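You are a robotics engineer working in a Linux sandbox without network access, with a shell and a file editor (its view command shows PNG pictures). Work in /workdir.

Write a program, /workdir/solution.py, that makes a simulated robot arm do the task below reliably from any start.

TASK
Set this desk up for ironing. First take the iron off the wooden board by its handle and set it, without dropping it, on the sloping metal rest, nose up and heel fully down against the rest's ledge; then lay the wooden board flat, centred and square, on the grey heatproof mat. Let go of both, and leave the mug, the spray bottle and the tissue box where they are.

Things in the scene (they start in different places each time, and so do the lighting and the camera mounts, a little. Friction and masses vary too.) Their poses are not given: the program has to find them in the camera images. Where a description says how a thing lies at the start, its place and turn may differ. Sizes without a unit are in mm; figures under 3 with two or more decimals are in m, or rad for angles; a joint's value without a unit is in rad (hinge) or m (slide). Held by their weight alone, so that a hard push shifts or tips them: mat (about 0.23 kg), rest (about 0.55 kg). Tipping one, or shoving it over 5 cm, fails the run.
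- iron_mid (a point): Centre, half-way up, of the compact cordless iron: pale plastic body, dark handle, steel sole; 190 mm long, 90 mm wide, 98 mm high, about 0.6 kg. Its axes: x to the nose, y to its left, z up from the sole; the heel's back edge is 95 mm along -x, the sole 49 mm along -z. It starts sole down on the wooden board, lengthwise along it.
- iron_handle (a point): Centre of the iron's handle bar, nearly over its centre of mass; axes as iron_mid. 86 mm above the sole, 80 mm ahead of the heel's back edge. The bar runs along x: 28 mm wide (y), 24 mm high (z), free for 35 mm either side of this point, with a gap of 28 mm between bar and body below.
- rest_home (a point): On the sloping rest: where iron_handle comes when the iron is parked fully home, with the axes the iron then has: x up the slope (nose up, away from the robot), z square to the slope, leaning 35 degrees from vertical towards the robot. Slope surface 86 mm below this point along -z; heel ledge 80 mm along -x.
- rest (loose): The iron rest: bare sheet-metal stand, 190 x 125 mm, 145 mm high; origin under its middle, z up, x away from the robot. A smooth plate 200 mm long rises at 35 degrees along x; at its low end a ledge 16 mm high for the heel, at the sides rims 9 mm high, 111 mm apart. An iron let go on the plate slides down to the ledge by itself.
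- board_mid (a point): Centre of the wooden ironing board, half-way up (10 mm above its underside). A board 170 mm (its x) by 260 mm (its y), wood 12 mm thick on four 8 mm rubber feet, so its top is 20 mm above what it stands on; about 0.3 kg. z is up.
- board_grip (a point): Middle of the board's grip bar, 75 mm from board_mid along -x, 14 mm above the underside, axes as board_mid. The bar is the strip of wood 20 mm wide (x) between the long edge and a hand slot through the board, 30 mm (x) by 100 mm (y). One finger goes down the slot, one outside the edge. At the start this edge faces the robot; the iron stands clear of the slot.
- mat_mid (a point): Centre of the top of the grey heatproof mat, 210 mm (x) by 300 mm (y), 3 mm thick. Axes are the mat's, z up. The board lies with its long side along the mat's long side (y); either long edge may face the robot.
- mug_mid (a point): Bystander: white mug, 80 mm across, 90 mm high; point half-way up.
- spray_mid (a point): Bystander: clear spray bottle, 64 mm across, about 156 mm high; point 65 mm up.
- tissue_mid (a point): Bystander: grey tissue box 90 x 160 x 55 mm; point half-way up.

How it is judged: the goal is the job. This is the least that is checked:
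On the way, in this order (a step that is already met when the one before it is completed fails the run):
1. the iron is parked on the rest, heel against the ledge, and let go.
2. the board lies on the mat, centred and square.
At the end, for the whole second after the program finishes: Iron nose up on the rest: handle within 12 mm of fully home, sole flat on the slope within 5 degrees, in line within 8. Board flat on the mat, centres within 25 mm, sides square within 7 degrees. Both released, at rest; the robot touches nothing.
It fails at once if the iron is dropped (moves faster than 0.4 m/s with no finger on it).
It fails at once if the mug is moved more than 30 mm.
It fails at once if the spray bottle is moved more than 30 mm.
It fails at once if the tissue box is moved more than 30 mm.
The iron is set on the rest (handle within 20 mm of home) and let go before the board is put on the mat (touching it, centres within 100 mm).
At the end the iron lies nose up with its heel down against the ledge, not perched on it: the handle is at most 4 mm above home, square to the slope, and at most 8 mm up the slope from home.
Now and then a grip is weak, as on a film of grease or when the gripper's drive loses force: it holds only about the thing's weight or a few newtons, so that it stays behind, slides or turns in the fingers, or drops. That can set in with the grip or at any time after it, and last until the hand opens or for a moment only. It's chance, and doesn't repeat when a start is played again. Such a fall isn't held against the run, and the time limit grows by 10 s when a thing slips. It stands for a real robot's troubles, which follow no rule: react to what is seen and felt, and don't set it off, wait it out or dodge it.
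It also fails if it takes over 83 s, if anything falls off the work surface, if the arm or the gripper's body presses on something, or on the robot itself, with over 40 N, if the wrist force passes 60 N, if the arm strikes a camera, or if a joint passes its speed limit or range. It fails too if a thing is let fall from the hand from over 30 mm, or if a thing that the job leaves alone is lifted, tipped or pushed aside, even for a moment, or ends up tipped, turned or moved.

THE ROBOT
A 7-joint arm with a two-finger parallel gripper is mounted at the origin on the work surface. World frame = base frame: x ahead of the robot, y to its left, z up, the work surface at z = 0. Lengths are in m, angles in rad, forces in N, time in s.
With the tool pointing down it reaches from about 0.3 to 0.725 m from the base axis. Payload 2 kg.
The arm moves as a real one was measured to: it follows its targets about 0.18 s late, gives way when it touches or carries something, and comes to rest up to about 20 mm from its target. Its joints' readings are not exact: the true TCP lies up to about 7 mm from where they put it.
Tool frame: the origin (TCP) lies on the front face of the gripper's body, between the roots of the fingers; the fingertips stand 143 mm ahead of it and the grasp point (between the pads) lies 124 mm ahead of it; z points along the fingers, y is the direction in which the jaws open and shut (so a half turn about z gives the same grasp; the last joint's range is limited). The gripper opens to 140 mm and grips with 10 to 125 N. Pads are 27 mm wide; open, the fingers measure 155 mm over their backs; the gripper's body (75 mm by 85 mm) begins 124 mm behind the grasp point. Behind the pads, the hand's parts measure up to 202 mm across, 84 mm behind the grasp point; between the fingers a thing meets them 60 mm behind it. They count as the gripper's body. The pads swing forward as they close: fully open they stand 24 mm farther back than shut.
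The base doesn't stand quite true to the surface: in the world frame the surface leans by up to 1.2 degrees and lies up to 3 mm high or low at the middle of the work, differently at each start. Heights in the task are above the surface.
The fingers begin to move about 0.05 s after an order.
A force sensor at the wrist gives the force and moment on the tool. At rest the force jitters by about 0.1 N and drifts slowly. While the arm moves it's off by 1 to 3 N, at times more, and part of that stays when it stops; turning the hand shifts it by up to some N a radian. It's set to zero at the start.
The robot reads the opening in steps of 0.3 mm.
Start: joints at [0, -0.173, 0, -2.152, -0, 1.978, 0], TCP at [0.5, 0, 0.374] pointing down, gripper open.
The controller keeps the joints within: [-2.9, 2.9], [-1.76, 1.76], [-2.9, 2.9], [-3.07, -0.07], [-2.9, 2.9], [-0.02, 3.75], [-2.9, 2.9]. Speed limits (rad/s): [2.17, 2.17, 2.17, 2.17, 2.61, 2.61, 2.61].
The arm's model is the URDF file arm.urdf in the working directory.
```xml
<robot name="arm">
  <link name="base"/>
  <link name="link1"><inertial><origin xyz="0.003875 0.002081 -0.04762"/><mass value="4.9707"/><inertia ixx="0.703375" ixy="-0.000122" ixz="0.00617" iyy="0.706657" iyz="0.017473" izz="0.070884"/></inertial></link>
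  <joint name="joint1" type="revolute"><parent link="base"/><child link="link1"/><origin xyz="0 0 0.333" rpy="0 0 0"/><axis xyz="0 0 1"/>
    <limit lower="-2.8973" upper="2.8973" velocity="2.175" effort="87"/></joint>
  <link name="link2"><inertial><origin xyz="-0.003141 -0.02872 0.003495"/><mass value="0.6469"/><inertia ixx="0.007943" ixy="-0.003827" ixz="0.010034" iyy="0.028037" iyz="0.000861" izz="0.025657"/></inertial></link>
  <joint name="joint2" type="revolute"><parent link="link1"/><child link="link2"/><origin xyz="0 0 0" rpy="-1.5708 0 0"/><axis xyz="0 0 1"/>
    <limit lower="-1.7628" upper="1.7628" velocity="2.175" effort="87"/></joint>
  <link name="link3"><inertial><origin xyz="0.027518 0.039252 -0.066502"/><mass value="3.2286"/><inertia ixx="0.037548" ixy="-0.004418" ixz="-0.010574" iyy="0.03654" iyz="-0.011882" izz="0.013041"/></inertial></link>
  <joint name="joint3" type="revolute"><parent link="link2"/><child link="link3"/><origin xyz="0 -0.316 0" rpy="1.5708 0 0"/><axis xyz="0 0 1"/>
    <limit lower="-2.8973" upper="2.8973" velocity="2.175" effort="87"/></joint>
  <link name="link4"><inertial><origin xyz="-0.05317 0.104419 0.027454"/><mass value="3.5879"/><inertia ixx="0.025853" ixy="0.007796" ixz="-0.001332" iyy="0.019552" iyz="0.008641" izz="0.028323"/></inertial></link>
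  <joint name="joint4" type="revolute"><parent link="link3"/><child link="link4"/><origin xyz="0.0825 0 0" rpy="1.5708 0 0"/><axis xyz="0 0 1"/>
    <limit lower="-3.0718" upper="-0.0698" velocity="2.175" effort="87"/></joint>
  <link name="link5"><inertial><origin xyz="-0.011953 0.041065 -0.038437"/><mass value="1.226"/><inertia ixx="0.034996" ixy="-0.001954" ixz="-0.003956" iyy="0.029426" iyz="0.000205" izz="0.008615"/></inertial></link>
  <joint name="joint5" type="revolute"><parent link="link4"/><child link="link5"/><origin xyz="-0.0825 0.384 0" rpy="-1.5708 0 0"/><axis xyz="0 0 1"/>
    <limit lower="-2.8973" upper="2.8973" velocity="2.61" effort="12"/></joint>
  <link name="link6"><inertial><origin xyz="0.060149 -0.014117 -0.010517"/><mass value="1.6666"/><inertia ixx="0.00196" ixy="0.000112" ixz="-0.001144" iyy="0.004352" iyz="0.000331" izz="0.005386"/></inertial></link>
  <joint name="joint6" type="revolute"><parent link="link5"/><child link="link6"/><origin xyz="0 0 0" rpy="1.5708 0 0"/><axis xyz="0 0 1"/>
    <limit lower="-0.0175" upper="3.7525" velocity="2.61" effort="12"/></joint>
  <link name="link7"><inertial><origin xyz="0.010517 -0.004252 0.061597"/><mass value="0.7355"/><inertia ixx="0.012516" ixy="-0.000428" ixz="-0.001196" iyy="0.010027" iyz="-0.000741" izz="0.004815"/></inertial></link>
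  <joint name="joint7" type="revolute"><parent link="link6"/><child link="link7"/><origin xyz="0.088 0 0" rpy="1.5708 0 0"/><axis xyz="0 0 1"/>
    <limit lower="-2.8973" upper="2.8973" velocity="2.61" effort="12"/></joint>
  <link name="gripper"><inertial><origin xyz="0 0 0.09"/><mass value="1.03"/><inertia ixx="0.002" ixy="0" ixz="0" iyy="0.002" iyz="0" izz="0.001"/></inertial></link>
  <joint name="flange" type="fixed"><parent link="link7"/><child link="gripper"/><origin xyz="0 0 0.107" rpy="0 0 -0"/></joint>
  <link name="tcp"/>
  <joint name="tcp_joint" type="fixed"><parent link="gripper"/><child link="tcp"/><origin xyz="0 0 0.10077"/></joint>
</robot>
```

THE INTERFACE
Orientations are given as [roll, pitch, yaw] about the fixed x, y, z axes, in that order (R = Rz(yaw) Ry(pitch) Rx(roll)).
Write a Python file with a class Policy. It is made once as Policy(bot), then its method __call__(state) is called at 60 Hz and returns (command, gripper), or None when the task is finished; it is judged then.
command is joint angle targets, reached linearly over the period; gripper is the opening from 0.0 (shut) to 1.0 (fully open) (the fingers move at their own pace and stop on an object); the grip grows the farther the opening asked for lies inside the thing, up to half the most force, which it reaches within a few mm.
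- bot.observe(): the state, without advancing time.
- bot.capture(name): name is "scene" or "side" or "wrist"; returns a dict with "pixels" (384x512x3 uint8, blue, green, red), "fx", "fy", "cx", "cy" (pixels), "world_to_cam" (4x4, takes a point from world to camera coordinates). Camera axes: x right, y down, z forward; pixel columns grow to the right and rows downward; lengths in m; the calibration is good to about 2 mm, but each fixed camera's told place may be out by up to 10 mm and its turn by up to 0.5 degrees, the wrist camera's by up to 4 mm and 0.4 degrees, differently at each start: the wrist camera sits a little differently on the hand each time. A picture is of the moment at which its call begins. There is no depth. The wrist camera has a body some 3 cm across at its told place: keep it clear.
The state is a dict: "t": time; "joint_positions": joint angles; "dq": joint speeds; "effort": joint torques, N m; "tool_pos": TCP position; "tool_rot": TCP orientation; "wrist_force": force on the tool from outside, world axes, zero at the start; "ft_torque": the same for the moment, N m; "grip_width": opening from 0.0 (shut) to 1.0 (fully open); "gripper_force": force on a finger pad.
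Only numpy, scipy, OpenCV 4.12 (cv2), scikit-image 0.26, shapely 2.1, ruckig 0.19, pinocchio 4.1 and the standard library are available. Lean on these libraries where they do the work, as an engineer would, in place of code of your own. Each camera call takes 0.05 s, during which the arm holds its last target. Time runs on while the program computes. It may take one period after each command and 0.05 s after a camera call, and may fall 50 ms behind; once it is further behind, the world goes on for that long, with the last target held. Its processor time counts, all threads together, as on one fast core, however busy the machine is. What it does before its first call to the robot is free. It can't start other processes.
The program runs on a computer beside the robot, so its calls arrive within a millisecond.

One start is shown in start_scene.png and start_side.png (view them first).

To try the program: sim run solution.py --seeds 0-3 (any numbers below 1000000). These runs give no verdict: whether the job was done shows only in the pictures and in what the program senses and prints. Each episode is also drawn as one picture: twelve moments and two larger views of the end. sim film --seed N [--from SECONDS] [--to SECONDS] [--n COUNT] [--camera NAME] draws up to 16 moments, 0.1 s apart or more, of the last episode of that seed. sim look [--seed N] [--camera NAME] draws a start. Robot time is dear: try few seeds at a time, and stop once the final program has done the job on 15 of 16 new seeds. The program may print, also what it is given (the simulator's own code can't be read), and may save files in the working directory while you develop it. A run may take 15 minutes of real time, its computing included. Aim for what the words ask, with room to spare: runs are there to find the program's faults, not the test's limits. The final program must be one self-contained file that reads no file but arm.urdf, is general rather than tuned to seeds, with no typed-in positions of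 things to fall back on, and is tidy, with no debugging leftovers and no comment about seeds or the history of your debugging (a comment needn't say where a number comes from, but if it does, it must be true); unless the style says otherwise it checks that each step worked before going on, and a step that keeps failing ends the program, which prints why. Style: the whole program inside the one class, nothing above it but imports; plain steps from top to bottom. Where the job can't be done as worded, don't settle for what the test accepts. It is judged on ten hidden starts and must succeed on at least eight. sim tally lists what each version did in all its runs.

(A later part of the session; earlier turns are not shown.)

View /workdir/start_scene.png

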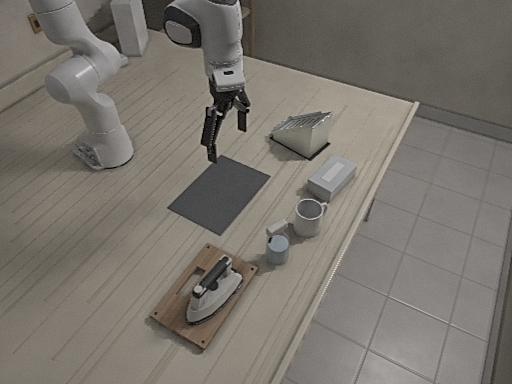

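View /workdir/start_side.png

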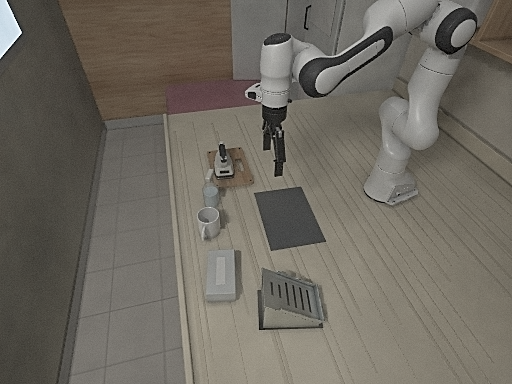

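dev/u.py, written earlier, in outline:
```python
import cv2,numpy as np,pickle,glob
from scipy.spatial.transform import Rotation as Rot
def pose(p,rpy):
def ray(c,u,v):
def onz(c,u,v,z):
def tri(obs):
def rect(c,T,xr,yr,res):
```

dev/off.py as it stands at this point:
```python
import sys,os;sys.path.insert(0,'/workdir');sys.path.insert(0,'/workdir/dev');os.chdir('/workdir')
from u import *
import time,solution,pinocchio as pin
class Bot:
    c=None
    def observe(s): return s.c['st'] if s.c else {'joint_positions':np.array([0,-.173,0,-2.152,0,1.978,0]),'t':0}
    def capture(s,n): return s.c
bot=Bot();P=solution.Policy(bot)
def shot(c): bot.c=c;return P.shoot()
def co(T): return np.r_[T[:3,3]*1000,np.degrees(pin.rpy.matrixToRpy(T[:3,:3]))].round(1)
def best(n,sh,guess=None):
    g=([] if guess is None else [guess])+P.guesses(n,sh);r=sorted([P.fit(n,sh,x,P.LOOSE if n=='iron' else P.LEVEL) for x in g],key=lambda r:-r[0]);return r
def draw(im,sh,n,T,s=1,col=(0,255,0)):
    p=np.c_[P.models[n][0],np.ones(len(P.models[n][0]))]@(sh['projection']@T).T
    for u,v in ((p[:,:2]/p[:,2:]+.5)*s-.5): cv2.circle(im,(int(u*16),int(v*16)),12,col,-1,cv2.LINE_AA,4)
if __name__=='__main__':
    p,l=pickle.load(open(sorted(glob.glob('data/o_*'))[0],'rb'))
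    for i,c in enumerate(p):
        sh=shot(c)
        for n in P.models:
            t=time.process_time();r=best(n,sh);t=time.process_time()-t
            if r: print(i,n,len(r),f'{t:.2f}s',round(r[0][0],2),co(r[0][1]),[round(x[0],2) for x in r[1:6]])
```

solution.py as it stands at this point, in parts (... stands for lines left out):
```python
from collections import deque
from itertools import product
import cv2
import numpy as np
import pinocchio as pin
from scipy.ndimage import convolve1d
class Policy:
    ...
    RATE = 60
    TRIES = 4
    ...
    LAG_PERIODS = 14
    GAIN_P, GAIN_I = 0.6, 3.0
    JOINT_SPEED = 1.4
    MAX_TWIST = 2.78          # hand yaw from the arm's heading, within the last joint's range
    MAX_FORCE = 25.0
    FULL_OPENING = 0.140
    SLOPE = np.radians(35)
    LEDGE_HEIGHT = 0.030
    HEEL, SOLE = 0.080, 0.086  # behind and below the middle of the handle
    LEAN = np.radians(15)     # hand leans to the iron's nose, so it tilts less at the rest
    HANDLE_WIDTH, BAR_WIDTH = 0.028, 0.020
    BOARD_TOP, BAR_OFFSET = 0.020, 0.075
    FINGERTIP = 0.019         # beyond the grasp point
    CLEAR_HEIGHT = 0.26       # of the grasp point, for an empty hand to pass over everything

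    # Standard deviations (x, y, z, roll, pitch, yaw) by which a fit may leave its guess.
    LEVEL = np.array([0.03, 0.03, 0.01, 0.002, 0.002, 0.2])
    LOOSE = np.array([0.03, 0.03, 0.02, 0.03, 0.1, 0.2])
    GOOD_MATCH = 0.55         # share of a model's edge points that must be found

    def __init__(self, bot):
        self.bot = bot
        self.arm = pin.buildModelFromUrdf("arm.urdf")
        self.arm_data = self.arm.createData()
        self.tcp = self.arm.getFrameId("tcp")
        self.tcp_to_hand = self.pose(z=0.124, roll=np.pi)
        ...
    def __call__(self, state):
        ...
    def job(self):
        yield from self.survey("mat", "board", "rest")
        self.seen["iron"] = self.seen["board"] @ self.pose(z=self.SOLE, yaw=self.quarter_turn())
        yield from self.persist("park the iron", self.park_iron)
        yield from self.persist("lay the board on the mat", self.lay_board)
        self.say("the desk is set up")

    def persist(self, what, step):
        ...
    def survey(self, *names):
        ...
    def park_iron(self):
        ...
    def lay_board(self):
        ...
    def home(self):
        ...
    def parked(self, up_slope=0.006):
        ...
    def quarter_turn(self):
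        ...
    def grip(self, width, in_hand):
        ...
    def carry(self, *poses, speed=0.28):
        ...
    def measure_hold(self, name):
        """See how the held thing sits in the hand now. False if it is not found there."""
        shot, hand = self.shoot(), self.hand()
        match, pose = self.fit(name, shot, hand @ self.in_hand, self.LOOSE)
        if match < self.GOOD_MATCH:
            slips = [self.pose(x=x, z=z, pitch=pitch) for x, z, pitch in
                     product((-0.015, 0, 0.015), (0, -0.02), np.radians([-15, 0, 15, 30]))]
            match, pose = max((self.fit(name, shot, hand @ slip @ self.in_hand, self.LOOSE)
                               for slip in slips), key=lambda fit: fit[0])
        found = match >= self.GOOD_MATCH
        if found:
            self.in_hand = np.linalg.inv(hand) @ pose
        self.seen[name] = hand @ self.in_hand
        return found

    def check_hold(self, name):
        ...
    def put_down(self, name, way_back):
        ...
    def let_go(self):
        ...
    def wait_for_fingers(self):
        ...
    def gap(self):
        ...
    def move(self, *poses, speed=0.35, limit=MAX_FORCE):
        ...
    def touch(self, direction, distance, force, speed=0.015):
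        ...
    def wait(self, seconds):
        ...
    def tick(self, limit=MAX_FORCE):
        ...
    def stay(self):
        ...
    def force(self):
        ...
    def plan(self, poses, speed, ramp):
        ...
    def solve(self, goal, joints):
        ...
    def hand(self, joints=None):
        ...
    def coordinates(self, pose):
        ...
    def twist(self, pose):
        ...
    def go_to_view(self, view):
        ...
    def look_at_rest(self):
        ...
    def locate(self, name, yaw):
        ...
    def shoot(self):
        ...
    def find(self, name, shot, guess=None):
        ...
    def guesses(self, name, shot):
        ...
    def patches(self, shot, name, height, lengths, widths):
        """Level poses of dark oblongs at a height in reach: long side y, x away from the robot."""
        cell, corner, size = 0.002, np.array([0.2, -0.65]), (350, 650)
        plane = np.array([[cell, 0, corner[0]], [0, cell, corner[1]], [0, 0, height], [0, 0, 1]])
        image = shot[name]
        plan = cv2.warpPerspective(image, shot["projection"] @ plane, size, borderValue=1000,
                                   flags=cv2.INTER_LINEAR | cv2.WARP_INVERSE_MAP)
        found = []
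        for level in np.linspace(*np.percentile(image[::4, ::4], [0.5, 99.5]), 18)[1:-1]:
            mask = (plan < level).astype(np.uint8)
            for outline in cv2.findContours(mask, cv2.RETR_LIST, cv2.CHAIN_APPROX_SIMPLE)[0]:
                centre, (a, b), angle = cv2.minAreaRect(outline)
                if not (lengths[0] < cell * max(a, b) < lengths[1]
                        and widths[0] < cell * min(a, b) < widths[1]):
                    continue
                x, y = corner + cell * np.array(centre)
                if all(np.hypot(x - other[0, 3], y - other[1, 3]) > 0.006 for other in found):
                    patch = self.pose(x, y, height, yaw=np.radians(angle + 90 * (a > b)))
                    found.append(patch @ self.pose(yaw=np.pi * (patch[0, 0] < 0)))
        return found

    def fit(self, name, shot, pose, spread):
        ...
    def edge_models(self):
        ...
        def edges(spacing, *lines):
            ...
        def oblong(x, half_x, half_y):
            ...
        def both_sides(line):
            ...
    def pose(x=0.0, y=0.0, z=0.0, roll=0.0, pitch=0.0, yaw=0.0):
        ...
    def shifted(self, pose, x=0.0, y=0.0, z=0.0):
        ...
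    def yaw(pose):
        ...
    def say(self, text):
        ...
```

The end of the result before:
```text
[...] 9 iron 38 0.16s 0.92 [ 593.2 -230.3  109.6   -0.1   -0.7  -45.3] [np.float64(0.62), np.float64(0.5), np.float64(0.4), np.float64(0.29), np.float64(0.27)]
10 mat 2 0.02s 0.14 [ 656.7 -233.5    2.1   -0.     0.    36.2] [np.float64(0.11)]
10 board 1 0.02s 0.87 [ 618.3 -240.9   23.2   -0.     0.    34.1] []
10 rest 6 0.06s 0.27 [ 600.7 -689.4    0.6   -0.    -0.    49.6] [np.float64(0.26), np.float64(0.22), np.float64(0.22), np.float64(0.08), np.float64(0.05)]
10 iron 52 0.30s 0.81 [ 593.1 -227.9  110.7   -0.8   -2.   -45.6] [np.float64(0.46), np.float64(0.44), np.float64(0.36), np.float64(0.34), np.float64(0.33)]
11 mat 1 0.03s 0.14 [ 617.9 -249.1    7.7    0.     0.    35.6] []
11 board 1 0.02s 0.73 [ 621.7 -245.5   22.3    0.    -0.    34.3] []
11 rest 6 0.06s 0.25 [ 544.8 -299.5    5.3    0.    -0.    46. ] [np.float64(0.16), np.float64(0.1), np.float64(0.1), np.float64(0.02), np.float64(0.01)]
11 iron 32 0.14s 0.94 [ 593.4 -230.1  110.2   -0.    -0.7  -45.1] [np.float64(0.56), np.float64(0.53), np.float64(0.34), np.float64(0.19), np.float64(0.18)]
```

```bash
cd /workdir; mkdir -p looks; time (for s in $(seq 100 139); do for c in scene; do f=$(sim look --seed $s --camera $c | sed 's/picture: //'); cp $f looks/${s}_$c.png; done; done); cd dev; python3 -c "
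from u import *
p,l=pickle.load(open(sorted(glob.glob('../data/s_*'))[0],'rb'))
c=p[0];ims=[]
for s in range(100,140):
    c['pixels']=cv2.imread(f'../looks/{s}_scene.png');im=rect(c,pose([0,0,.01],[0,0,0]),(.25,.9),(-.6,.6),.003)[::-1].copy()
    for x in (.4,.6): cv2.line(im,(int((x-.25)/.003),0),(int((x-.25)/.003),400),(0,200,0))
    a=np.linspace(-1,1,30);cv2.polylines(im,[np.c_[(.7*np.cos(a)-.25)/.003,200+.7*np.sin(a)/.003].astype(np.int32)],False,(0,0,200));cv2.putText(im,str(s),(2,12),0,.45,(0,0,0));ims.append(im)
cv2.imwrite('../m0.png',np.vstack([np.hstack(ims[i:i+10]) for i in range(0,40,10)]))
"
```

View /workdir/m0.png

```text

real	1m31.048s
user	0m1.560s
sys	0m0.537s
```

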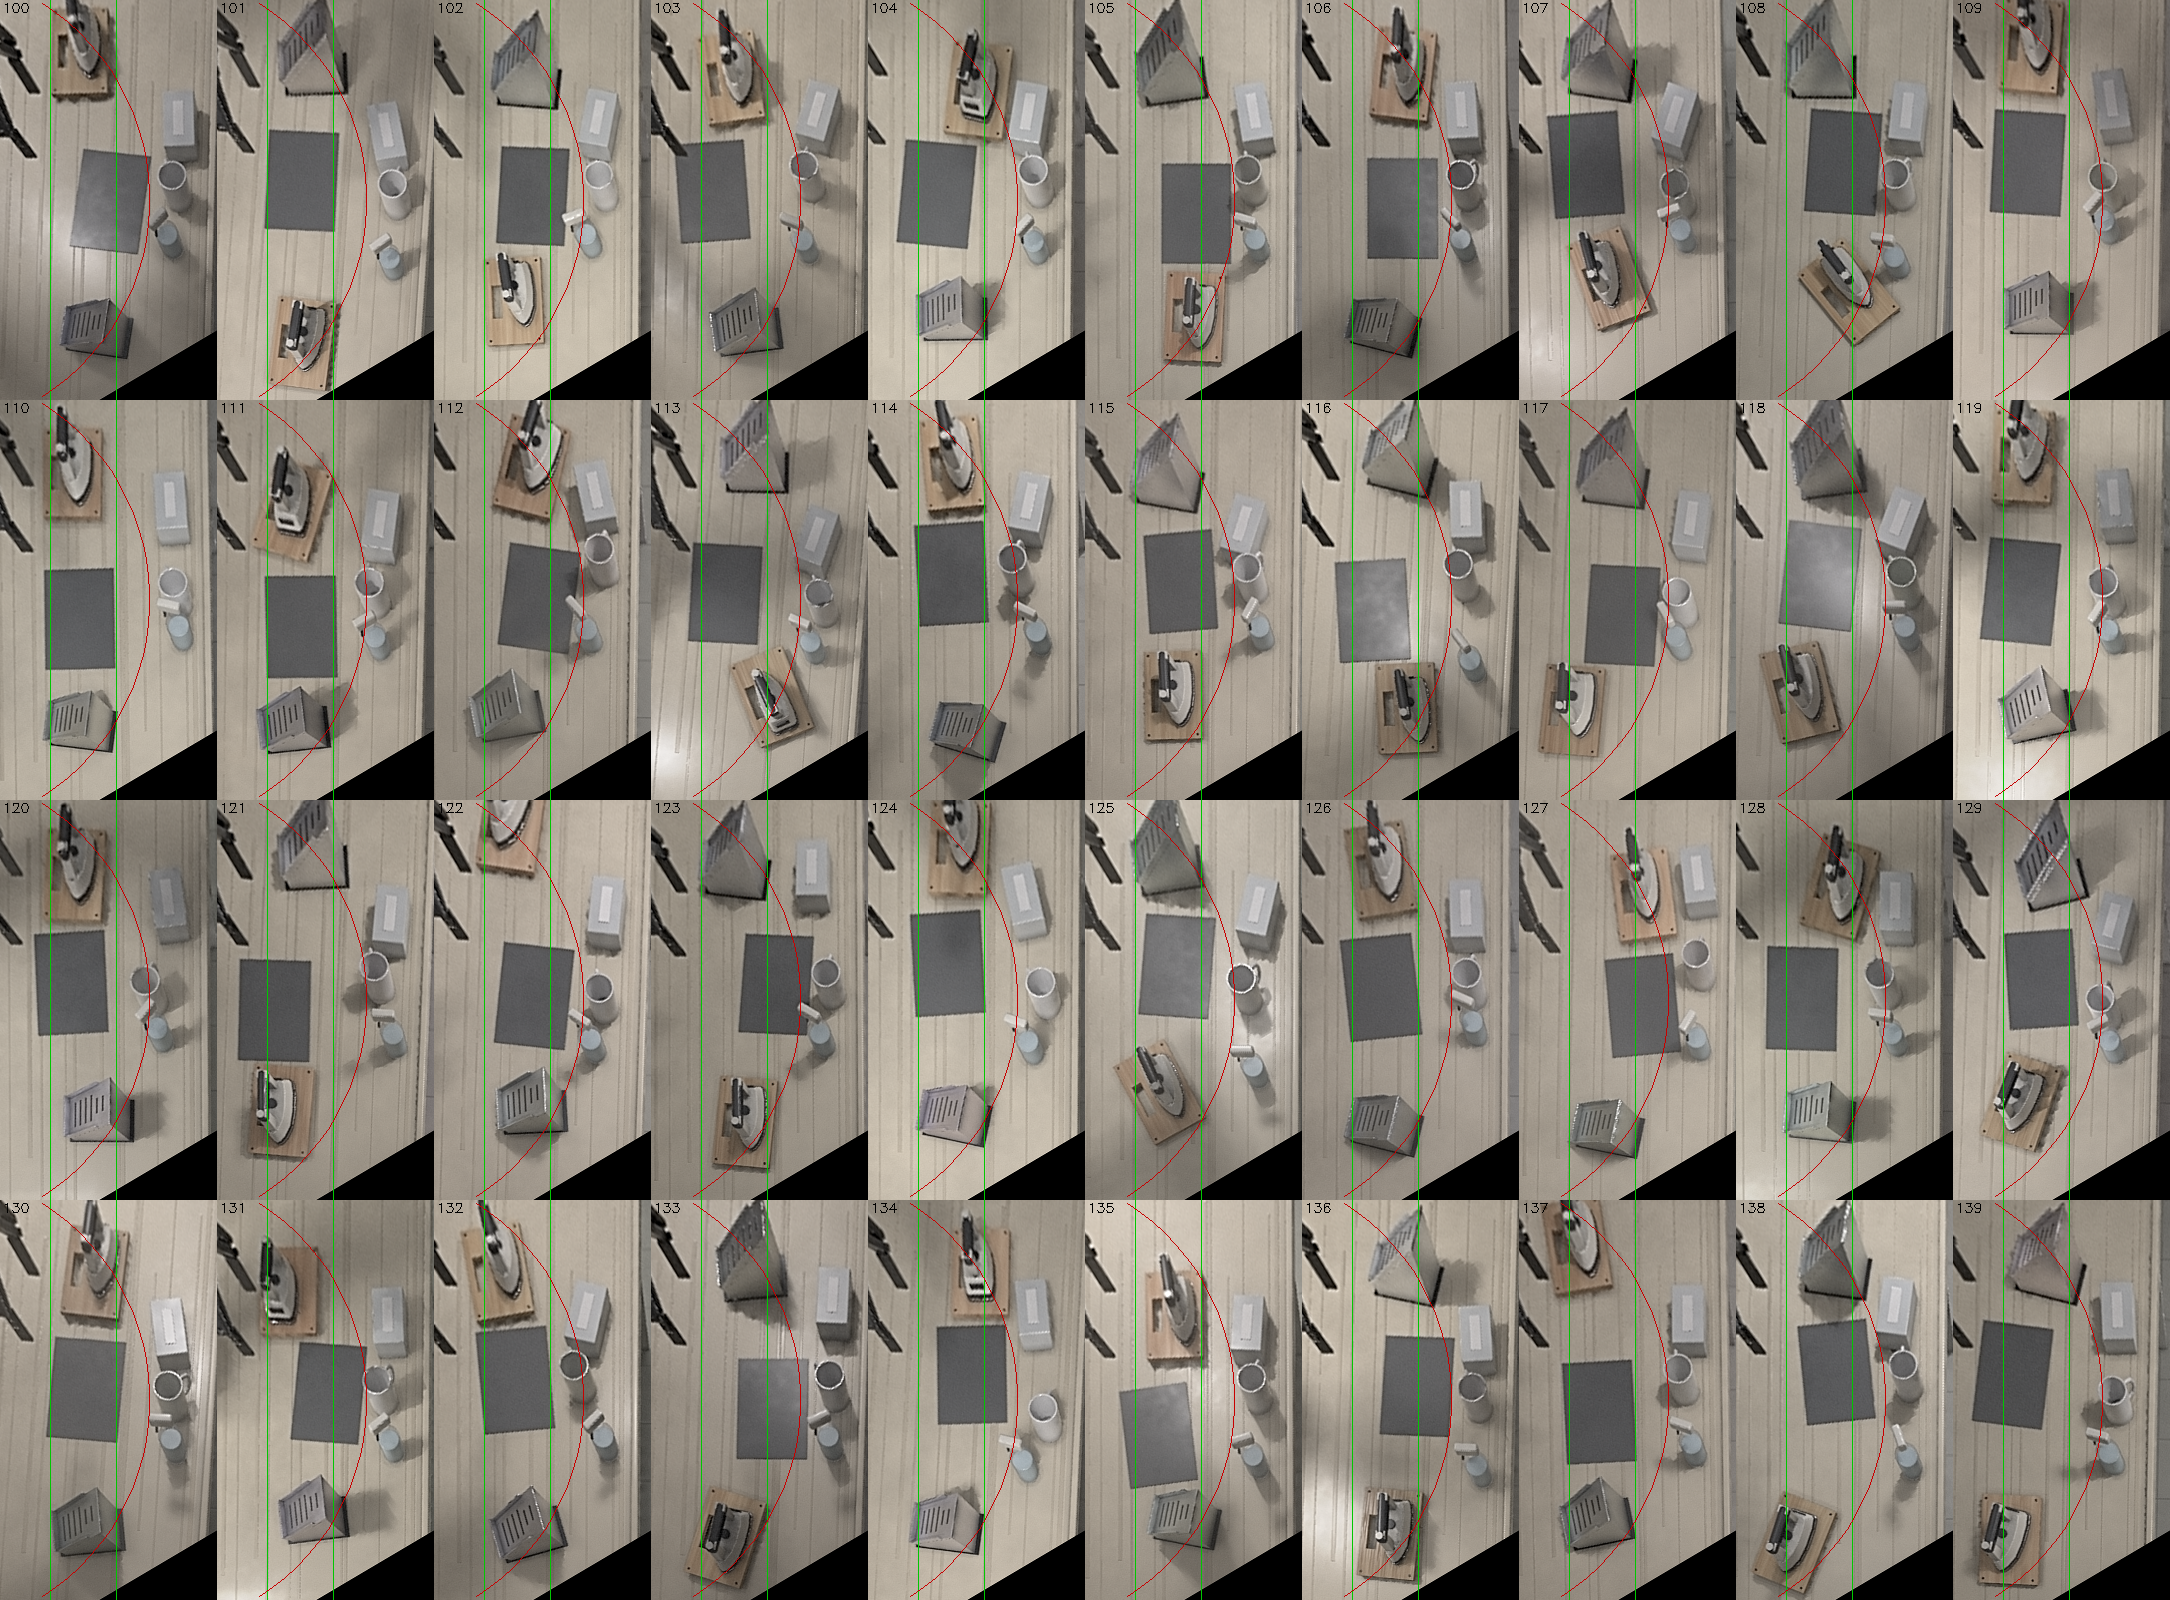

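```bash
cd /workdir; python3 - <<'E'
s=open('solution.py').read()
s=s.replace('''    GOOD_MATCH = 0.55         # share of a model's edge points that must be found
''','''    # Share of a model's edge points that must be found in a picture.
    GOOD_MATCH = {"mat": 0.55, "board": 0.55, "rest": 0.6, "iron": 0.68}
''').replace('self.GOOD_MATCH','self.GOOD_MATCH[name]')
s=s.replace('''yaw=self.quarter_turn())
        yield from self.persist("park''','''yaw=self.quarter_turn())
        self.find("iron", self.shoot())
        yield from self.persist("park''')
s=s.replace('np.array([0.2, -0.65]), (350, 650)','np.array([0.15, -0.7]), (350, 700)')
open('solution.py','w').write(s)
E
cat > dev/reach.py <<'E'
from off import *
rng=np.random.default_rng(0)
class M(solution.Policy):
    def shoot(s): return None
    def find(s,n,sh,g=None): s.seen[n]=s.true[n];return True
    def parked(s,**k): return True
    def measure_hold(s,n): return True
    def grip(s,w,ih): s.in_hand=ih;s.opening=0;yield from s.wait(.8)
    def touch(s,d,dist,force,speed=.015):
        yield from s.move(s.shifted(s.hand(s.reference),*(d*dist*.7)),speed=speed);return True
    def say(s,t):
        if 'fail' in t or 'stop' in t: s.bad=t
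    def let_go(s):
        yield from super().let_go()
        if s.hand()[2,3]<.05: s.true['board']=s.true['mat']@s.pose(z=.02)
out=[]
for k in range(120):
    p=M(Bot());p.bad=None;sg=rng.choice([-1,1]);U=rng.uniform
    while 1:
        b=p.pose(U(.42,.63),sg*U(.24,.48),.02,yaw=U(-.65,.65))
        if np.hypot(*b[:2,3])<.70:break
    p.true=dict(board=b,mat=p.pose(U(.44,.61),U(-.06,.1),.003,yaw=U(-.2,.2)),rest=p.pose(U(.47,.58),-sg*U(.3,.43),0,yaw=U(-.35,.35))@p.pose(x=-.081),iron=b@p.pose(U(-.01,.02),U(-.03,.03),.086,yaw=rng.choice([-1,1])*np.pi/2+U(-.15,.15)))
    Q=[];st=dict(joint_positions=p.reference,t=0,wrist_force=np.zeros(3),grip_width=.5)
    while p(st) is not None and not p.bad:
        Q.append(p.reference);st=dict(st,joint_positions=p.reference,t=len(Q)/60)
    Q=np.array(Q)
    if p.bad: print(k,len(Q)/60,p.bad,co(p.true['iron']),co(p.true['rest']))
    out.append(np.r_[len(Q)/60,abs(np.diff(Q,axis=0)).max()*60,Q.min(0),Q.max(0)])
out=np.array(out);print(out.min(0).round(2));print(out.max(0).round(2))
E
cd dev; OMP_NUM_THREADS=1 python3 reach.py
```

```text
0 41.71666666666667 a try to lay the board on the mat failed: the board is not centred and square [470.8 217.2 106.    0.   -0.   60.1] [ 473.  -395.     0.     0.    -0.    17.4]
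1 43.5 a try to lay the board on the mat failed: the board is not centred and square [578.5 292.6 106.    0.    0.  -64.9] [ 392.7 -325.8    0.     0.    -0.     6.8]
2 43.78333333333333 a try to lay the board on the mat failed: the board is not centred and square [ 567.2 -329.9  106.     0.    -0.    59.8] [446.2 391.4   0.    0.   -0.   17.4]
3 43.583333333333336 a try to lay the board on the mat failed: the board is not centred and square [518.1 318.8 106.    0.   -0.  116.3] [ 481.9 -387.6    0.     0.     0.   -10.5]
4 45.983333333333334 a try to lay the board on the mat failed: the board is not centred and square [ 517.9  410.7  106.     0.     0.  -102.5] [ 399.8 -364.1    0.     0.     0.    -8.1]
5 45.0 a try to lay the board on the mat failed: the board is not centred and square [ 459.1 -383.3  106.     0.     0.   -53.8] [440.6 353.1   0.    0.   -0.   19.9]
6 46.083333333333336 a try to lay the board on the mat failed: the board is not centred and square [ 546.9 -459.6  106.     0.     0.   -90.1] [405.2 370.9   0.    0.   -0.   17.1]
7 44.4 a try to lay the board on the mat failed: the board is not centred and square [ 618.  -275.   106.     0.    -0.   124.2] [418.1 380.6   0.    0.   -0.   17. ]
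8 44.93333333333333 a try to lay the board on the mat failed: the board is not centred and square [ 417.5 -396.6  106.     0.    -0.    91.1] [476.  342.7   0.    0.   -0.   17.2]
9 45.75 a try to lay the board on the mat failed: the board is not centred and square [517.7 475.7 106.    0.    0.  -80. ] [ 414.7 -304.2    0.     0.     0.    -8.5]
10 44.733333333333334 a try to lay the board on the mat failed: the board is not centred and square [ 477.7 -346.5  106.     0.    -0.   120.7] [452.2 357.7   0.    0.   -0.   14. ]
11 44.9 a try to lay the board on the mat failed: the board is not centred and square [618.7 326.9 106.    0.    0.  -59.2] [ 461.6 -347.1    0.     0.    -0.     8.1]
12 44.416666666666664 a try to lay the board on the mat failed: the board is not centred and square [ 505.1 -352.6  106.     0.     0.   -82.3] [421.6 390.8   0.    0.   -0.   15.3]
13 44.733333333333334 a try to lay the board on the mat failed: the board is not centred and square [449.  458.3 106.    0.    0.  -63. ] [ 472.6 -397.6    0.     0.     0.   -10.1]
14 45.53333333333333 a try to lay the board on the mat failed: the board is not centred and square [512.5 429.5 106.    0.    0.  -80.7] [ 451.1 -338.4    0.     0.    -0.    19.3]
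15 43.833333333333336 a try to lay the board on the mat failed: the board is not centred and square [554.3 328.2 106.    0.   -0.   61.2] [ 458.9 -401.2    0.     0.     0.   -17.2]
16 45.81666666666667 a try to lay the board on the mat failed: the board is not centred and square [ 414.8  395.4  106.     0.     0.  -128.1] [ 492.8 -422.8    0.     0.    -0.    16.7]
17 43.45 a try to lay the board on the mat failed: the board is not centred and square [ 548.6 -351.8  106.     0.    -0.    59.7] [441.3 349.7   0.    0.   -0.   11.6]
18 43.333333333333336 a try to lay the board on the mat failed: the board is not centred and square [637.1 240.1 106.    0.   -0.  118.5] [ 475.  -358.7    0.     0.     0.    -3.1]
19 44.95 a try to lay the board on the mat failed: the board is not centred and square [ 573.1 -307.5  106.     0.    -0.   118.1] [448.7 319.9   0.    0.    0.   -3.7]
20 6.5 a try to park the iron failed: [ 0.63 -0.37  0.3 ] is out of reach [ 613.4 -345.4  106.     0.     0.   -49.7] [492.1 341.5   0.    0.   -0.   14.6]
21 42.96666666666667 a try to lay the board on the mat failed: the board is not centred and square [458.9 344.9 106.    0.   -0.   65.1] [ 457.2 -340.2    0.     0.    -0.    17.4]
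22 44.15 a try to lay the board on the mat failed: the board is not centred and square [428.8 426.  106.    0.   -0.   94.1] [ 500.8 -327.1    0.     0.     0.   -13.2]
23 44.28333333333333 a try to lay the board on the mat failed: the board is not centred and square [454.3 401.3 106.    0.   -0.   68. ] [ 445.7 -393.7    0.     0.     0.   -16.6]
24 44.6 a try to lay the board on the mat failed: the board is not centred and square [510.9 308.9 106.    0.   -0.  124. ] [ 408.6 -431.1    0.     0.    -0.    11.6]
25 41.7 a try to lay the board on the mat failed: the board is not centred and square [ 551.6 -281.8  106.     0.     0.  -112.1] [490.8 314.7   0.    0.   -0.    3.6]
26 44.15 a try to lay the board on the mat failed: the board is not centred and square [ 610.  -342.   106.     0.    -0.    78.7] [421.7 336.3   0.    0.    0.  -19.3]
27 43.916666666666664 a try to lay the board on the mat failed: the board is not centred and square [ 508.2  307.9  106.     0.     0.  -115.2] [ 398.1 -347.     0.     0.    -0.     0.8]
28 45.78333333333333 a try to lay the board on the mat failed: the board is not centred and square [ 453.9 -417.5  106.     0.    -0.   119.5] [465.2 394.3   0.    0.   -0.   10.3]
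29 42.15 a try to lay the board on the mat failed: the board is not centred and square [ 595.4 -276.8  106.     0.     0.   -89.8] [400.  310.7   0.    0.    0.   -7.1]
30 44.583333333333336 a try to lay the board on the mat failed: the board is not centred and square [ 566.3 -348.5  106.     0.     0.   -85.7] [453.1 359.9   0.    0.   -0.    6.9]
31 44.71666666666667 a try to lay the board on the mat failed: the board is not centred and square [ 561.8 -423.5  106.     0.     0.   -75.5] [421.3 318.8   0.    0.   -0.    7.8]
32 45.63333333333333 a try to lay the board on the mat failed: the board is not centred and square [ 532.7 -437.4  106.     0.    -0.    90.1] [467.9 399.7   0.    0.   -0.    7.1]
33 43.766666666666666 a try to lay the board on the mat failed: the board is not centred and square [ 508.5 -301.8  106.     0.    -0.   118.2] [459.2 396.5   0.    0.   -0.    4.3]
34 42.31666666666667 a try to lay the board on the mat failed: the board is not centred and square [ 464.5 -266.5  106.     0.    -0.    95.1] [480.2 363.4   0.    0.    0.   -8.3]
35 43.833333333333336 a try to lay the board on the mat failed: the board is not centred and square [499.3 401.  106.    0.   -0.  105. ] [ 454.9 -333.1    0.     0.     0.    -7.9]
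36 43.583333333333336 a try to lay the board on the mat failed: the board is not centred and square [599.  291.9 106.    0.    0.  -60.3] [ 446.5 -350.     0.     0.    -0.    18.9]
37 42.38333333333333 a try to lay the board on the mat failed: the board is not centred and square [ 528.3 -271.4  106.     0.    -0.    74.5] [437.  392.6   0.    0.   -0.    4.6]
38 41.916666666666664 a try to lay the board on the mat failed: the board is not centred and square [ 461.  -275.2  106.     0.    -0.    78.9] [484.5 340.6   0.    0.   -0.    0.3]
39 6.916666666666667 a try to park the iron failed: [ 0.61 -0.41  0.3 ] is out of reach [ 594.1 -380.4  106.     0.     0.   -57.2] [415.5 397.9   0.    0.    0.   -9.4]
40 42.46666666666667 a try to lay the board on the mat failed: the board is not centred and square [444.  263.7 106.    0.   -0.   53.7] [ 391.5 -347.2    0.     0.     0.    -1.1]
41 44.95 a try to lay the board on the mat failed: the board is not centred and square [543.2 387.5 106.    0.    0.  -70.7] [ 479.2 -355.8    0.     0.     0.   -14.8]
42 45.53333333333333 a try to lay the board on the mat failed: the board is not centred and square [ 533.4  412.6  106.     0.     0.  -110.2] [ 468.8 -396.8    0.     0.    -0.     6.3]
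43 42.36666666666667 a try to lay the board on the mat failed: the board is not centred and square [416.1 262.9 106.    0.   -0.   88.4] [ 458.5 -360.9    0.     0.    -0.     8.4]
44 42.5 a try to lay the board on the mat failed: the board is not centred and square [ 502.9 -247.5  106.     0.    -0.    94. ] [429.4 404.8   0.    0.   -0.   10.1]
45 45.13333333333333 a try to lay the board on the mat failed: the board is not centred and square [473.6 438.4 106.    0.    0.  -86.3] [ 403.7 -349.4    0.     0.    -0.    12.3]
46 43.333333333333336 a try to lay the board on the mat failed: the board is not centred and square [ 447.  -343.7  106.     0.    -0.    77.3] [411.  388.9   0.    0.   -0.   15.6]
47 43.05 a try to lay the board on the mat failed: the board is not centred and square [616.3 284.  106.    0.    0.  -69.8] [ 431.7 -320.     0.     0.     0.    -8.2]
48 41.916666666666664 a try to lay the board on the mat failed: the board is not centred and square [435.2 247.9 106.    0.   -0.   48.8] [ 477.8 -328.8    0.     0.     0.   -10.2]
49 43.05 a try to lay the board on the mat failed: the board is not centred and square [ 543.9  266.   106.     0.     0.  -104.6] [ 419.2 -394.6    0.     0.     0.    -2.6]
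50 45.0 a try to lay the board on the mat failed: the board is not centred and square [ 574.9 -315.8  106.     0.     0.   -89.7] [453.3 357.5   0.    0.   -0.   14.4]
51 42.68333333333333 a try to lay the board on the mat failed: the board is not centred and square [ 583.6 -265.7  106.     0.    -0.    60.2] [410.6 379.2   0.    0.   -0.   14.2]
52 44.266666666666666 a try to lay the board on the mat failed: the board is not centred and square [ 515.5 -411.6  106.     0.    -0.    97.4] [436.3 307.9   0.    0.   -0.   11.3]
53 45.68333333333333 a try to lay the board on the mat failed: the board is not centred and square [450.1 463.1 106.    0.    0.  -62.1] [ 417.5 -415.     0.     0.    -0.    10.3]
54 44.85 a try to lay the board on the mat failed: the board is not centred and square [471.1 435.4 106.    0.    0.  -59.6] [ 492.1 -355.4    0.     0.    -0.    12.6]
55 43.11666666666667 a try to lay the board on the mat failed: the board is not centred and square [ 475.4  375.3  106.     0.     0.  -109.1] [ 459.1 -280.1    0.     0.     0.   -15.6]
56 43.95 a try to lay the board on the mat failed: the board is not centred and square [ 464.4 -294.4  106.     0.    -0.    84.5] [422.2 434.6   0.    0.    0.   -5.4]
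57 44.483333333333334 a try to lay the board on the mat failed: the board is not centred and square [ 456.1 -344.8  106.     0.     0.   -97.5] [411.7 374.8   0.    0.   -0.   10.4]
58 41.7 a try to lay the board on the mat failed: the board is not centred and square [ 561.2 -260.7  106.     0.    -0.    89. ] [428.5 332.    0.    0.   -0.   14.8]
59 44.71666666666667 a try to lay the board on the mat failed: the board is not centred and square [ 492.6 -450.7  106.     0.     0.   -87.3] [491.  334.4   0.    0.   -0.   12.8]
60 42.93333333333333 a try to lay the board on the mat failed: the board is not centred and square [ 572.2 -225.9  106.     0.     0.   -78.2] [449.4 340.6   0.    0.    0.   -1.7]
61 44.5 a try to lay the board on the mat failed: the board is not centred and square [527.9 449.3 106.    0.   -0.   48.8] [ 483.6 -307.5    0.     0.    -0.     5.3]
62 44.35 a try to lay the board on the mat failed: the board is not centred and square [ 571.6 -350.6  106.     0.     0.  -117.7] [468.5 341.7   0.    0.   -0.   12.1]
63 43.71666666666667 a try to lay the board on the mat failed: the board is not centred and square [569.3 350.2 106.    0.    0.  -60.4] [ 468.1 -402.5    0.     0.    -0.     7.3]
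64 44.85 a try to lay the board on the mat failed: the board is not centred and square [603.2 324.7 106.    0.   -0.  116.9] [ 423.5 -388.5    0.     0.    -0.    14.2]
65 45.96666666666667 a try to lay the board on the mat failed: the board is not centred and square [511.1 417.7 106.    0.   -0.  108.4] [ 421.4 -433.9    0.     0.    -0.     5.8]
66 44.11666666666667 a try to lay the board on the mat failed: the board is not centred and square [489.4 367.3 106.    0.   -0.  103.2] [ 445.3 -356.3    0.     0.     0.   -16.3]
67 42.983333333333334 a try to lay the board on the mat failed: the board is not centred and square [597.8 321.2 106.    0.    0.  -71.5] [ 391.3 -309.5    0.     0.     0.    -8.3]
68 41.4 a try to lay the board on the mat failed: the board is not centred and square [426.2 272.3 106.    0.   -0.  114.8] [ 459.4 -325.2    0.     0.    -0.    10.8]
69 45.166666666666664 a try to lay the board on the mat failed: the board is not centred and square [ 560.5  339.6  106.     0.     0.  -129.4] [ 447.5 -410.2    0.     0.    -0.     2.6]
70 44.983333333333334 a try to lay the board on the mat failed: the board is not centred and square [ 476.7 -349.3  106.     0.    -0.   116.3] [492.2 396.5   0.    0.    0.   -5.3]
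71 45.166666666666664 a try to lay the board on the mat failed: the board is not centred and square [ 473.2  435.9  106.     0.     0.  -100.6] [ 459.7 -348.2    0.     0.    -0.     2.4]
72 43.96666666666667 a try to lay the board on the mat failed: the board is not centred and square [ 497.1  266.   106.     0.     0.  -106.7] [ 439.4 -397.9    0.     0.    -0.    14. ]
73 40.36666666666667 a try to lay the board on the mat failed: the board is not centred and square [ 443.  -235.8  106.     0.     0.   -85. ] [409.7 286.1   0.    0.   -0.   18.9]
74 44.7 a try to lay the board on the mat failed: the board is not centred and square [ 613.  -342.4  106.     0.     0.  -100.1] [451.8 361.    0.    0.   -0.    4.5]
75 44.666666666666664 a try to lay the board on the mat failed: the board is not centred and square [488.  386.5 106.    0.    0.  -68.8] [ 399.6 -353.8    0.     0.    -0.     7.4]
76 43.95 a try to lay the board on the mat failed: the board is not centred and square [475.6 378.8 106.    0.    0.  -98.5] [ 485.8 -359.2    0.     0.    -0.    17.7]
77 44.18333333333333 a try to lay the board on the mat failed: the board is not centred and square [ 605.9 -299.7  106.     0.     0.   -64.1] [486.2 380.4   0.    0.    0.  -15. ]
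78 44.81666666666667 a try to lay the board on the mat failed: the board is not centred and square [529.9 407.9 106.    0.   -0.   70. ] [ 407.8 -367.7    0.     0.    -0.    14.4]
79 45.766666666666666 a try to lay the board on the mat failed: the board is not centred and square [ 528.5 -481.8  106.     0.    -0.    75.7] [392.1 330.5   0.    0.    0.   -9.7]
80 41.93333333333333 a try to lay the board on the mat failed: the board is not centred and square [ 549.6  250.8  106.     0.     0.  -110.4] [ 459.1 -294.1    0.     0.     0.   -17.9]
81 42.35 a try to lay the board on the mat failed: the board is not centred and square [ 478.4 -255.3  106.     0.    -0.    68.7] [440.9 378.5   0.    0.    0.   -4.5]
82 42.416666666666664 a try to lay the board on the mat failed: the board is not centred and square [520.8 249.7 106.    0.   -0.  120.1] [ 470.8 -390.8    0.     0.     0.   -19.5]
83 44.666666666666664 a try to lay the board on the mat failed: the board is not centred and square [ 442.4 -272.6  106.     0.    -0.   108. ] [459.1 397.4   0.    0.    0.  -19.7]
84 44.78333333333333 a try to lay the board on the mat failed: the board is not centred and square [497.3 387.3 106.    0.   -0.   61. ] [ 400.3 -401.9    0.     0.    -0.    13.7]
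85 46.53333333333333 a try to lay the board on the mat failed: the board is not centred and square [468.2 496.3 106.    0.   -0.   72.3] [ 492.1 -434.5    0.     0.    -0.    12.2]
86 46.38333333333333 a try to lay the board on the mat failed: the board is not centred and square [ 577.2 -402.4  106.     0.     0.  -131. ] [389.8 425.    0.    0.    0.   -6.6]
87 43.416666666666664 a try to lay the board on the mat failed: the board is not centred and square [463.1 419.8 106.    0.   -0.  110.5] [ 442.5 -306.2    0.     0.     0.    -7.7]
88 42.766666666666666 a try to lay the board on the mat failed: the board is not centred and square [430.6 324.4 106.    0.   -0.   87.6] [ 393.1 -355.2    0.     0.     0.    -6.8]
89 44.28333333333333 a try to lay the board on the mat failed: the board is not centred and square [ 482.4  367.9  106.     0.     0.  -109.8] [ 481.1 -349.1    0.     0.    -0.     4.9]
90 43.233333333333334 a try to lay the board on the mat failed: the board is not centred and square [ 470.2 -275.9  106.     0.    -0.    48.6] [447.9 362.6   0.    0.    0.   -5.9]
91 42.8 a try to lay the board on the mat failed: the board is not centred and square [477.6 292.4 106.    0.    0.  -72.2] [ 493.8 -361.     0.     0.    -0.    13.8]
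92 44.45 a try to lay the board on the mat failed: the board is not centred and square [537.9 373.1 106.    0.    0.  -98.6] [ 475.5 -307.6    0.     0.    -0.     4.7]
93 45.733333333333334 a try to lay the board on the mat failed: the board is not centred and square [ 542.4 -401.1  106.     0.    -0.   106.7] [458.  285.8   0.    0.   -0.   19.9]
94 46.81666666666667 a try to lay the board on the mat failed: the board is not centred and square [ 473.3 -470.   106.     0.     0.  -115.8] [484.2 397.3   0.    0.   -0.   10.4]
95 43.55 a try to lay the board on the mat failed: the board is not centred and square [ 441.  -363.4  106.     0.     0.  -104.7] [486.7 334.2   0.    0.   -0.    6.5]
96 42.96666666666667 a try to lay the board on the mat failed: the board is not centred and square [ 446.2  243.2  106.     0.     0.  -114.9] [ 404.1 -333.8    0.     0.     0.   -10.5]
97 43.65 a try to lay the board on the mat failed: the board is not centred and square [426.9 370.5 106.    0.    0.  -88.1] [ 432.6 -349.6    0.     0.    -0.     0.6]
98 41.25 a try to lay the board on the mat failed: the board is not centred and square [425.7 275.9 106.    0.   -0.  106.5] [ 451.3 -287.1    0.     0.     0.   -11.7]
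99 46.75 a try to lay the board on the mat failed: the board is not centred and square [ 541.2 -418.9  106.     0.     0.   -99.6] [489.4 387.9   0.    0.    0.  -18.6]
100 42.55 a try to lay the board on the mat failed: the board is not centred and square [ 596.5 -293.4  106.     0.     0.   -71.6] [393.2 316.    0.    0.    0.   -0.8]
101 44.0 a try to lay the board on the mat failed: the board is not centred and square [ 535.4 -360.3  106.     0.    -0.   100.2] [490.1 338.7   0.    0.   -0.   10.9]
102 44.43333333333333 a try to lay the board on the mat failed: the board is not centred and square [507.2 391.8 106.    0.   -0.  132.7] [ 405.1 -413.4    0.     0.    -0.     0.2]
103 45.21666666666667 a try to lay the board on the mat failed: the board is not centred and square [ 553.5 -302.8  106.     0.     0.   -86.5] [427.2 407.5   0.    0.   -0.    8.5]
104 45.35 a try to lay the board on the mat failed: the board is not centred and square [ 425.8  374.9  106.     0.     0.  -124.5] [ 397.5 -383.5    0.     0.     0.   -10.9]
105 42.05 a try to lay the board on the mat failed: the board is not centred and square [552.  300.5 106.    0.   -0.   51.8] [ 464.5 -309.7    0.     0.     0.    -7.3]
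106 42.18333333333333 a try to lay the board on the mat failed: the board is not centred and square [498.7 295.4 106.    0.   -0.   64.8] [ 400.9 -338.5    0.     0.    -0.    12.1]
107 45.416666666666664 a try to lay the board on the mat failed: the board is not centred and square [ 492.1  426.   106.     0.     0.  -112.4] [ 481.  -331.5    0.     0.    -0.    14.6]
108 44.083333333333336 a try to lay the board on the mat failed: the board is not centred and square [413.8 339.1 106.    0.    0.  -62.7] [ 457.2 -410.1    0.     0.    -0.     3.3]
109 44.2 a try to lay the board on the mat failed: the board is not centred and square [ 502.5 -258.7  106.     0.    -0.   108.5] [455.7 426.4   0.    0.    0.  -17.2]
110 46.9 a try to lay the board on the mat failed: the board is not centred and square [ 513.  -484.4  106.     0.    -0.    98.6] [440.5 422.4   0.    0.   -0.    2.9]
111 42.95 a try to lay the board on the mat failed: the board is not centred and square [ 628.3 -225.3  106.     0.    -0.    55.2] [412.7 361.4   0.    0.    0.   -7. ]
112 45.86666666666667 a try to lay the board on the mat failed: the board is not centred and square [ 466.6 -483.5  106.     0.    -0.    62.1] [481.2 320.2   0.    0.   -0.    0.8]
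113 42.28333333333333 a try to lay the board on the mat failed: the board is not centred and square [ 569.1 -324.   106.     0.    -0.    63.1] [406.5 317.    0.    0.   -0.    9.3]
114 45.15 a try to lay the board on the mat failed: the board is not centred and square [467.  450.5 106.    0.    0.  -96.1] [ 490.8 -394.4    0.     0.    -0.     4.2]
115 45.5 a try to lay the board on the mat failed: the board is not centred and square [ 530.1 -361.6  106.     0.     0.  -113.8] [426.  410.    0.    0.    0.   -0.5]
116 43.93333333333333 a try to lay the board on the mat failed: the board is not centred and square [459.3 414.1 106.    0.    0.  -54.9] [ 443.7 -354.9    0.     0.     0.   -19.8]
117 45.68333333333333 a try to lay the board on the mat failed: the board is not centred and square [510.5 418.3 106.    0.   -0.   84.9] [ 484.  -339.3    0.     0.     0.   -15.6]
118 43.766666666666666 a try to lay the board on the mat failed: the board is not centred and square [466.6 328.1 106.    0.   -0.   57.7] [ 401.1 -423.9    0.     0.    -0.     8.6]
119 41.81666666666667 a try to lay the board on the mat failed: the board is not centred and square [ 485.2 -295.7  106.     0.     0.   -72.4] [405.2 306.1   0.    0.   -0.   16.4]
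[ 6.5   1.27 -0.97 -0.59  0.   -2.83 -0.49  1.32 -2.78  0.49  0.08  0.   -1.43  0.    2.17  0.  ]
[46.9   1.4  -0.48 -0.23  0.   -2.19 -0.03  1.47 -0.    0.98  0.98  0.   -0.61  0.49  2.76  2.78]
```

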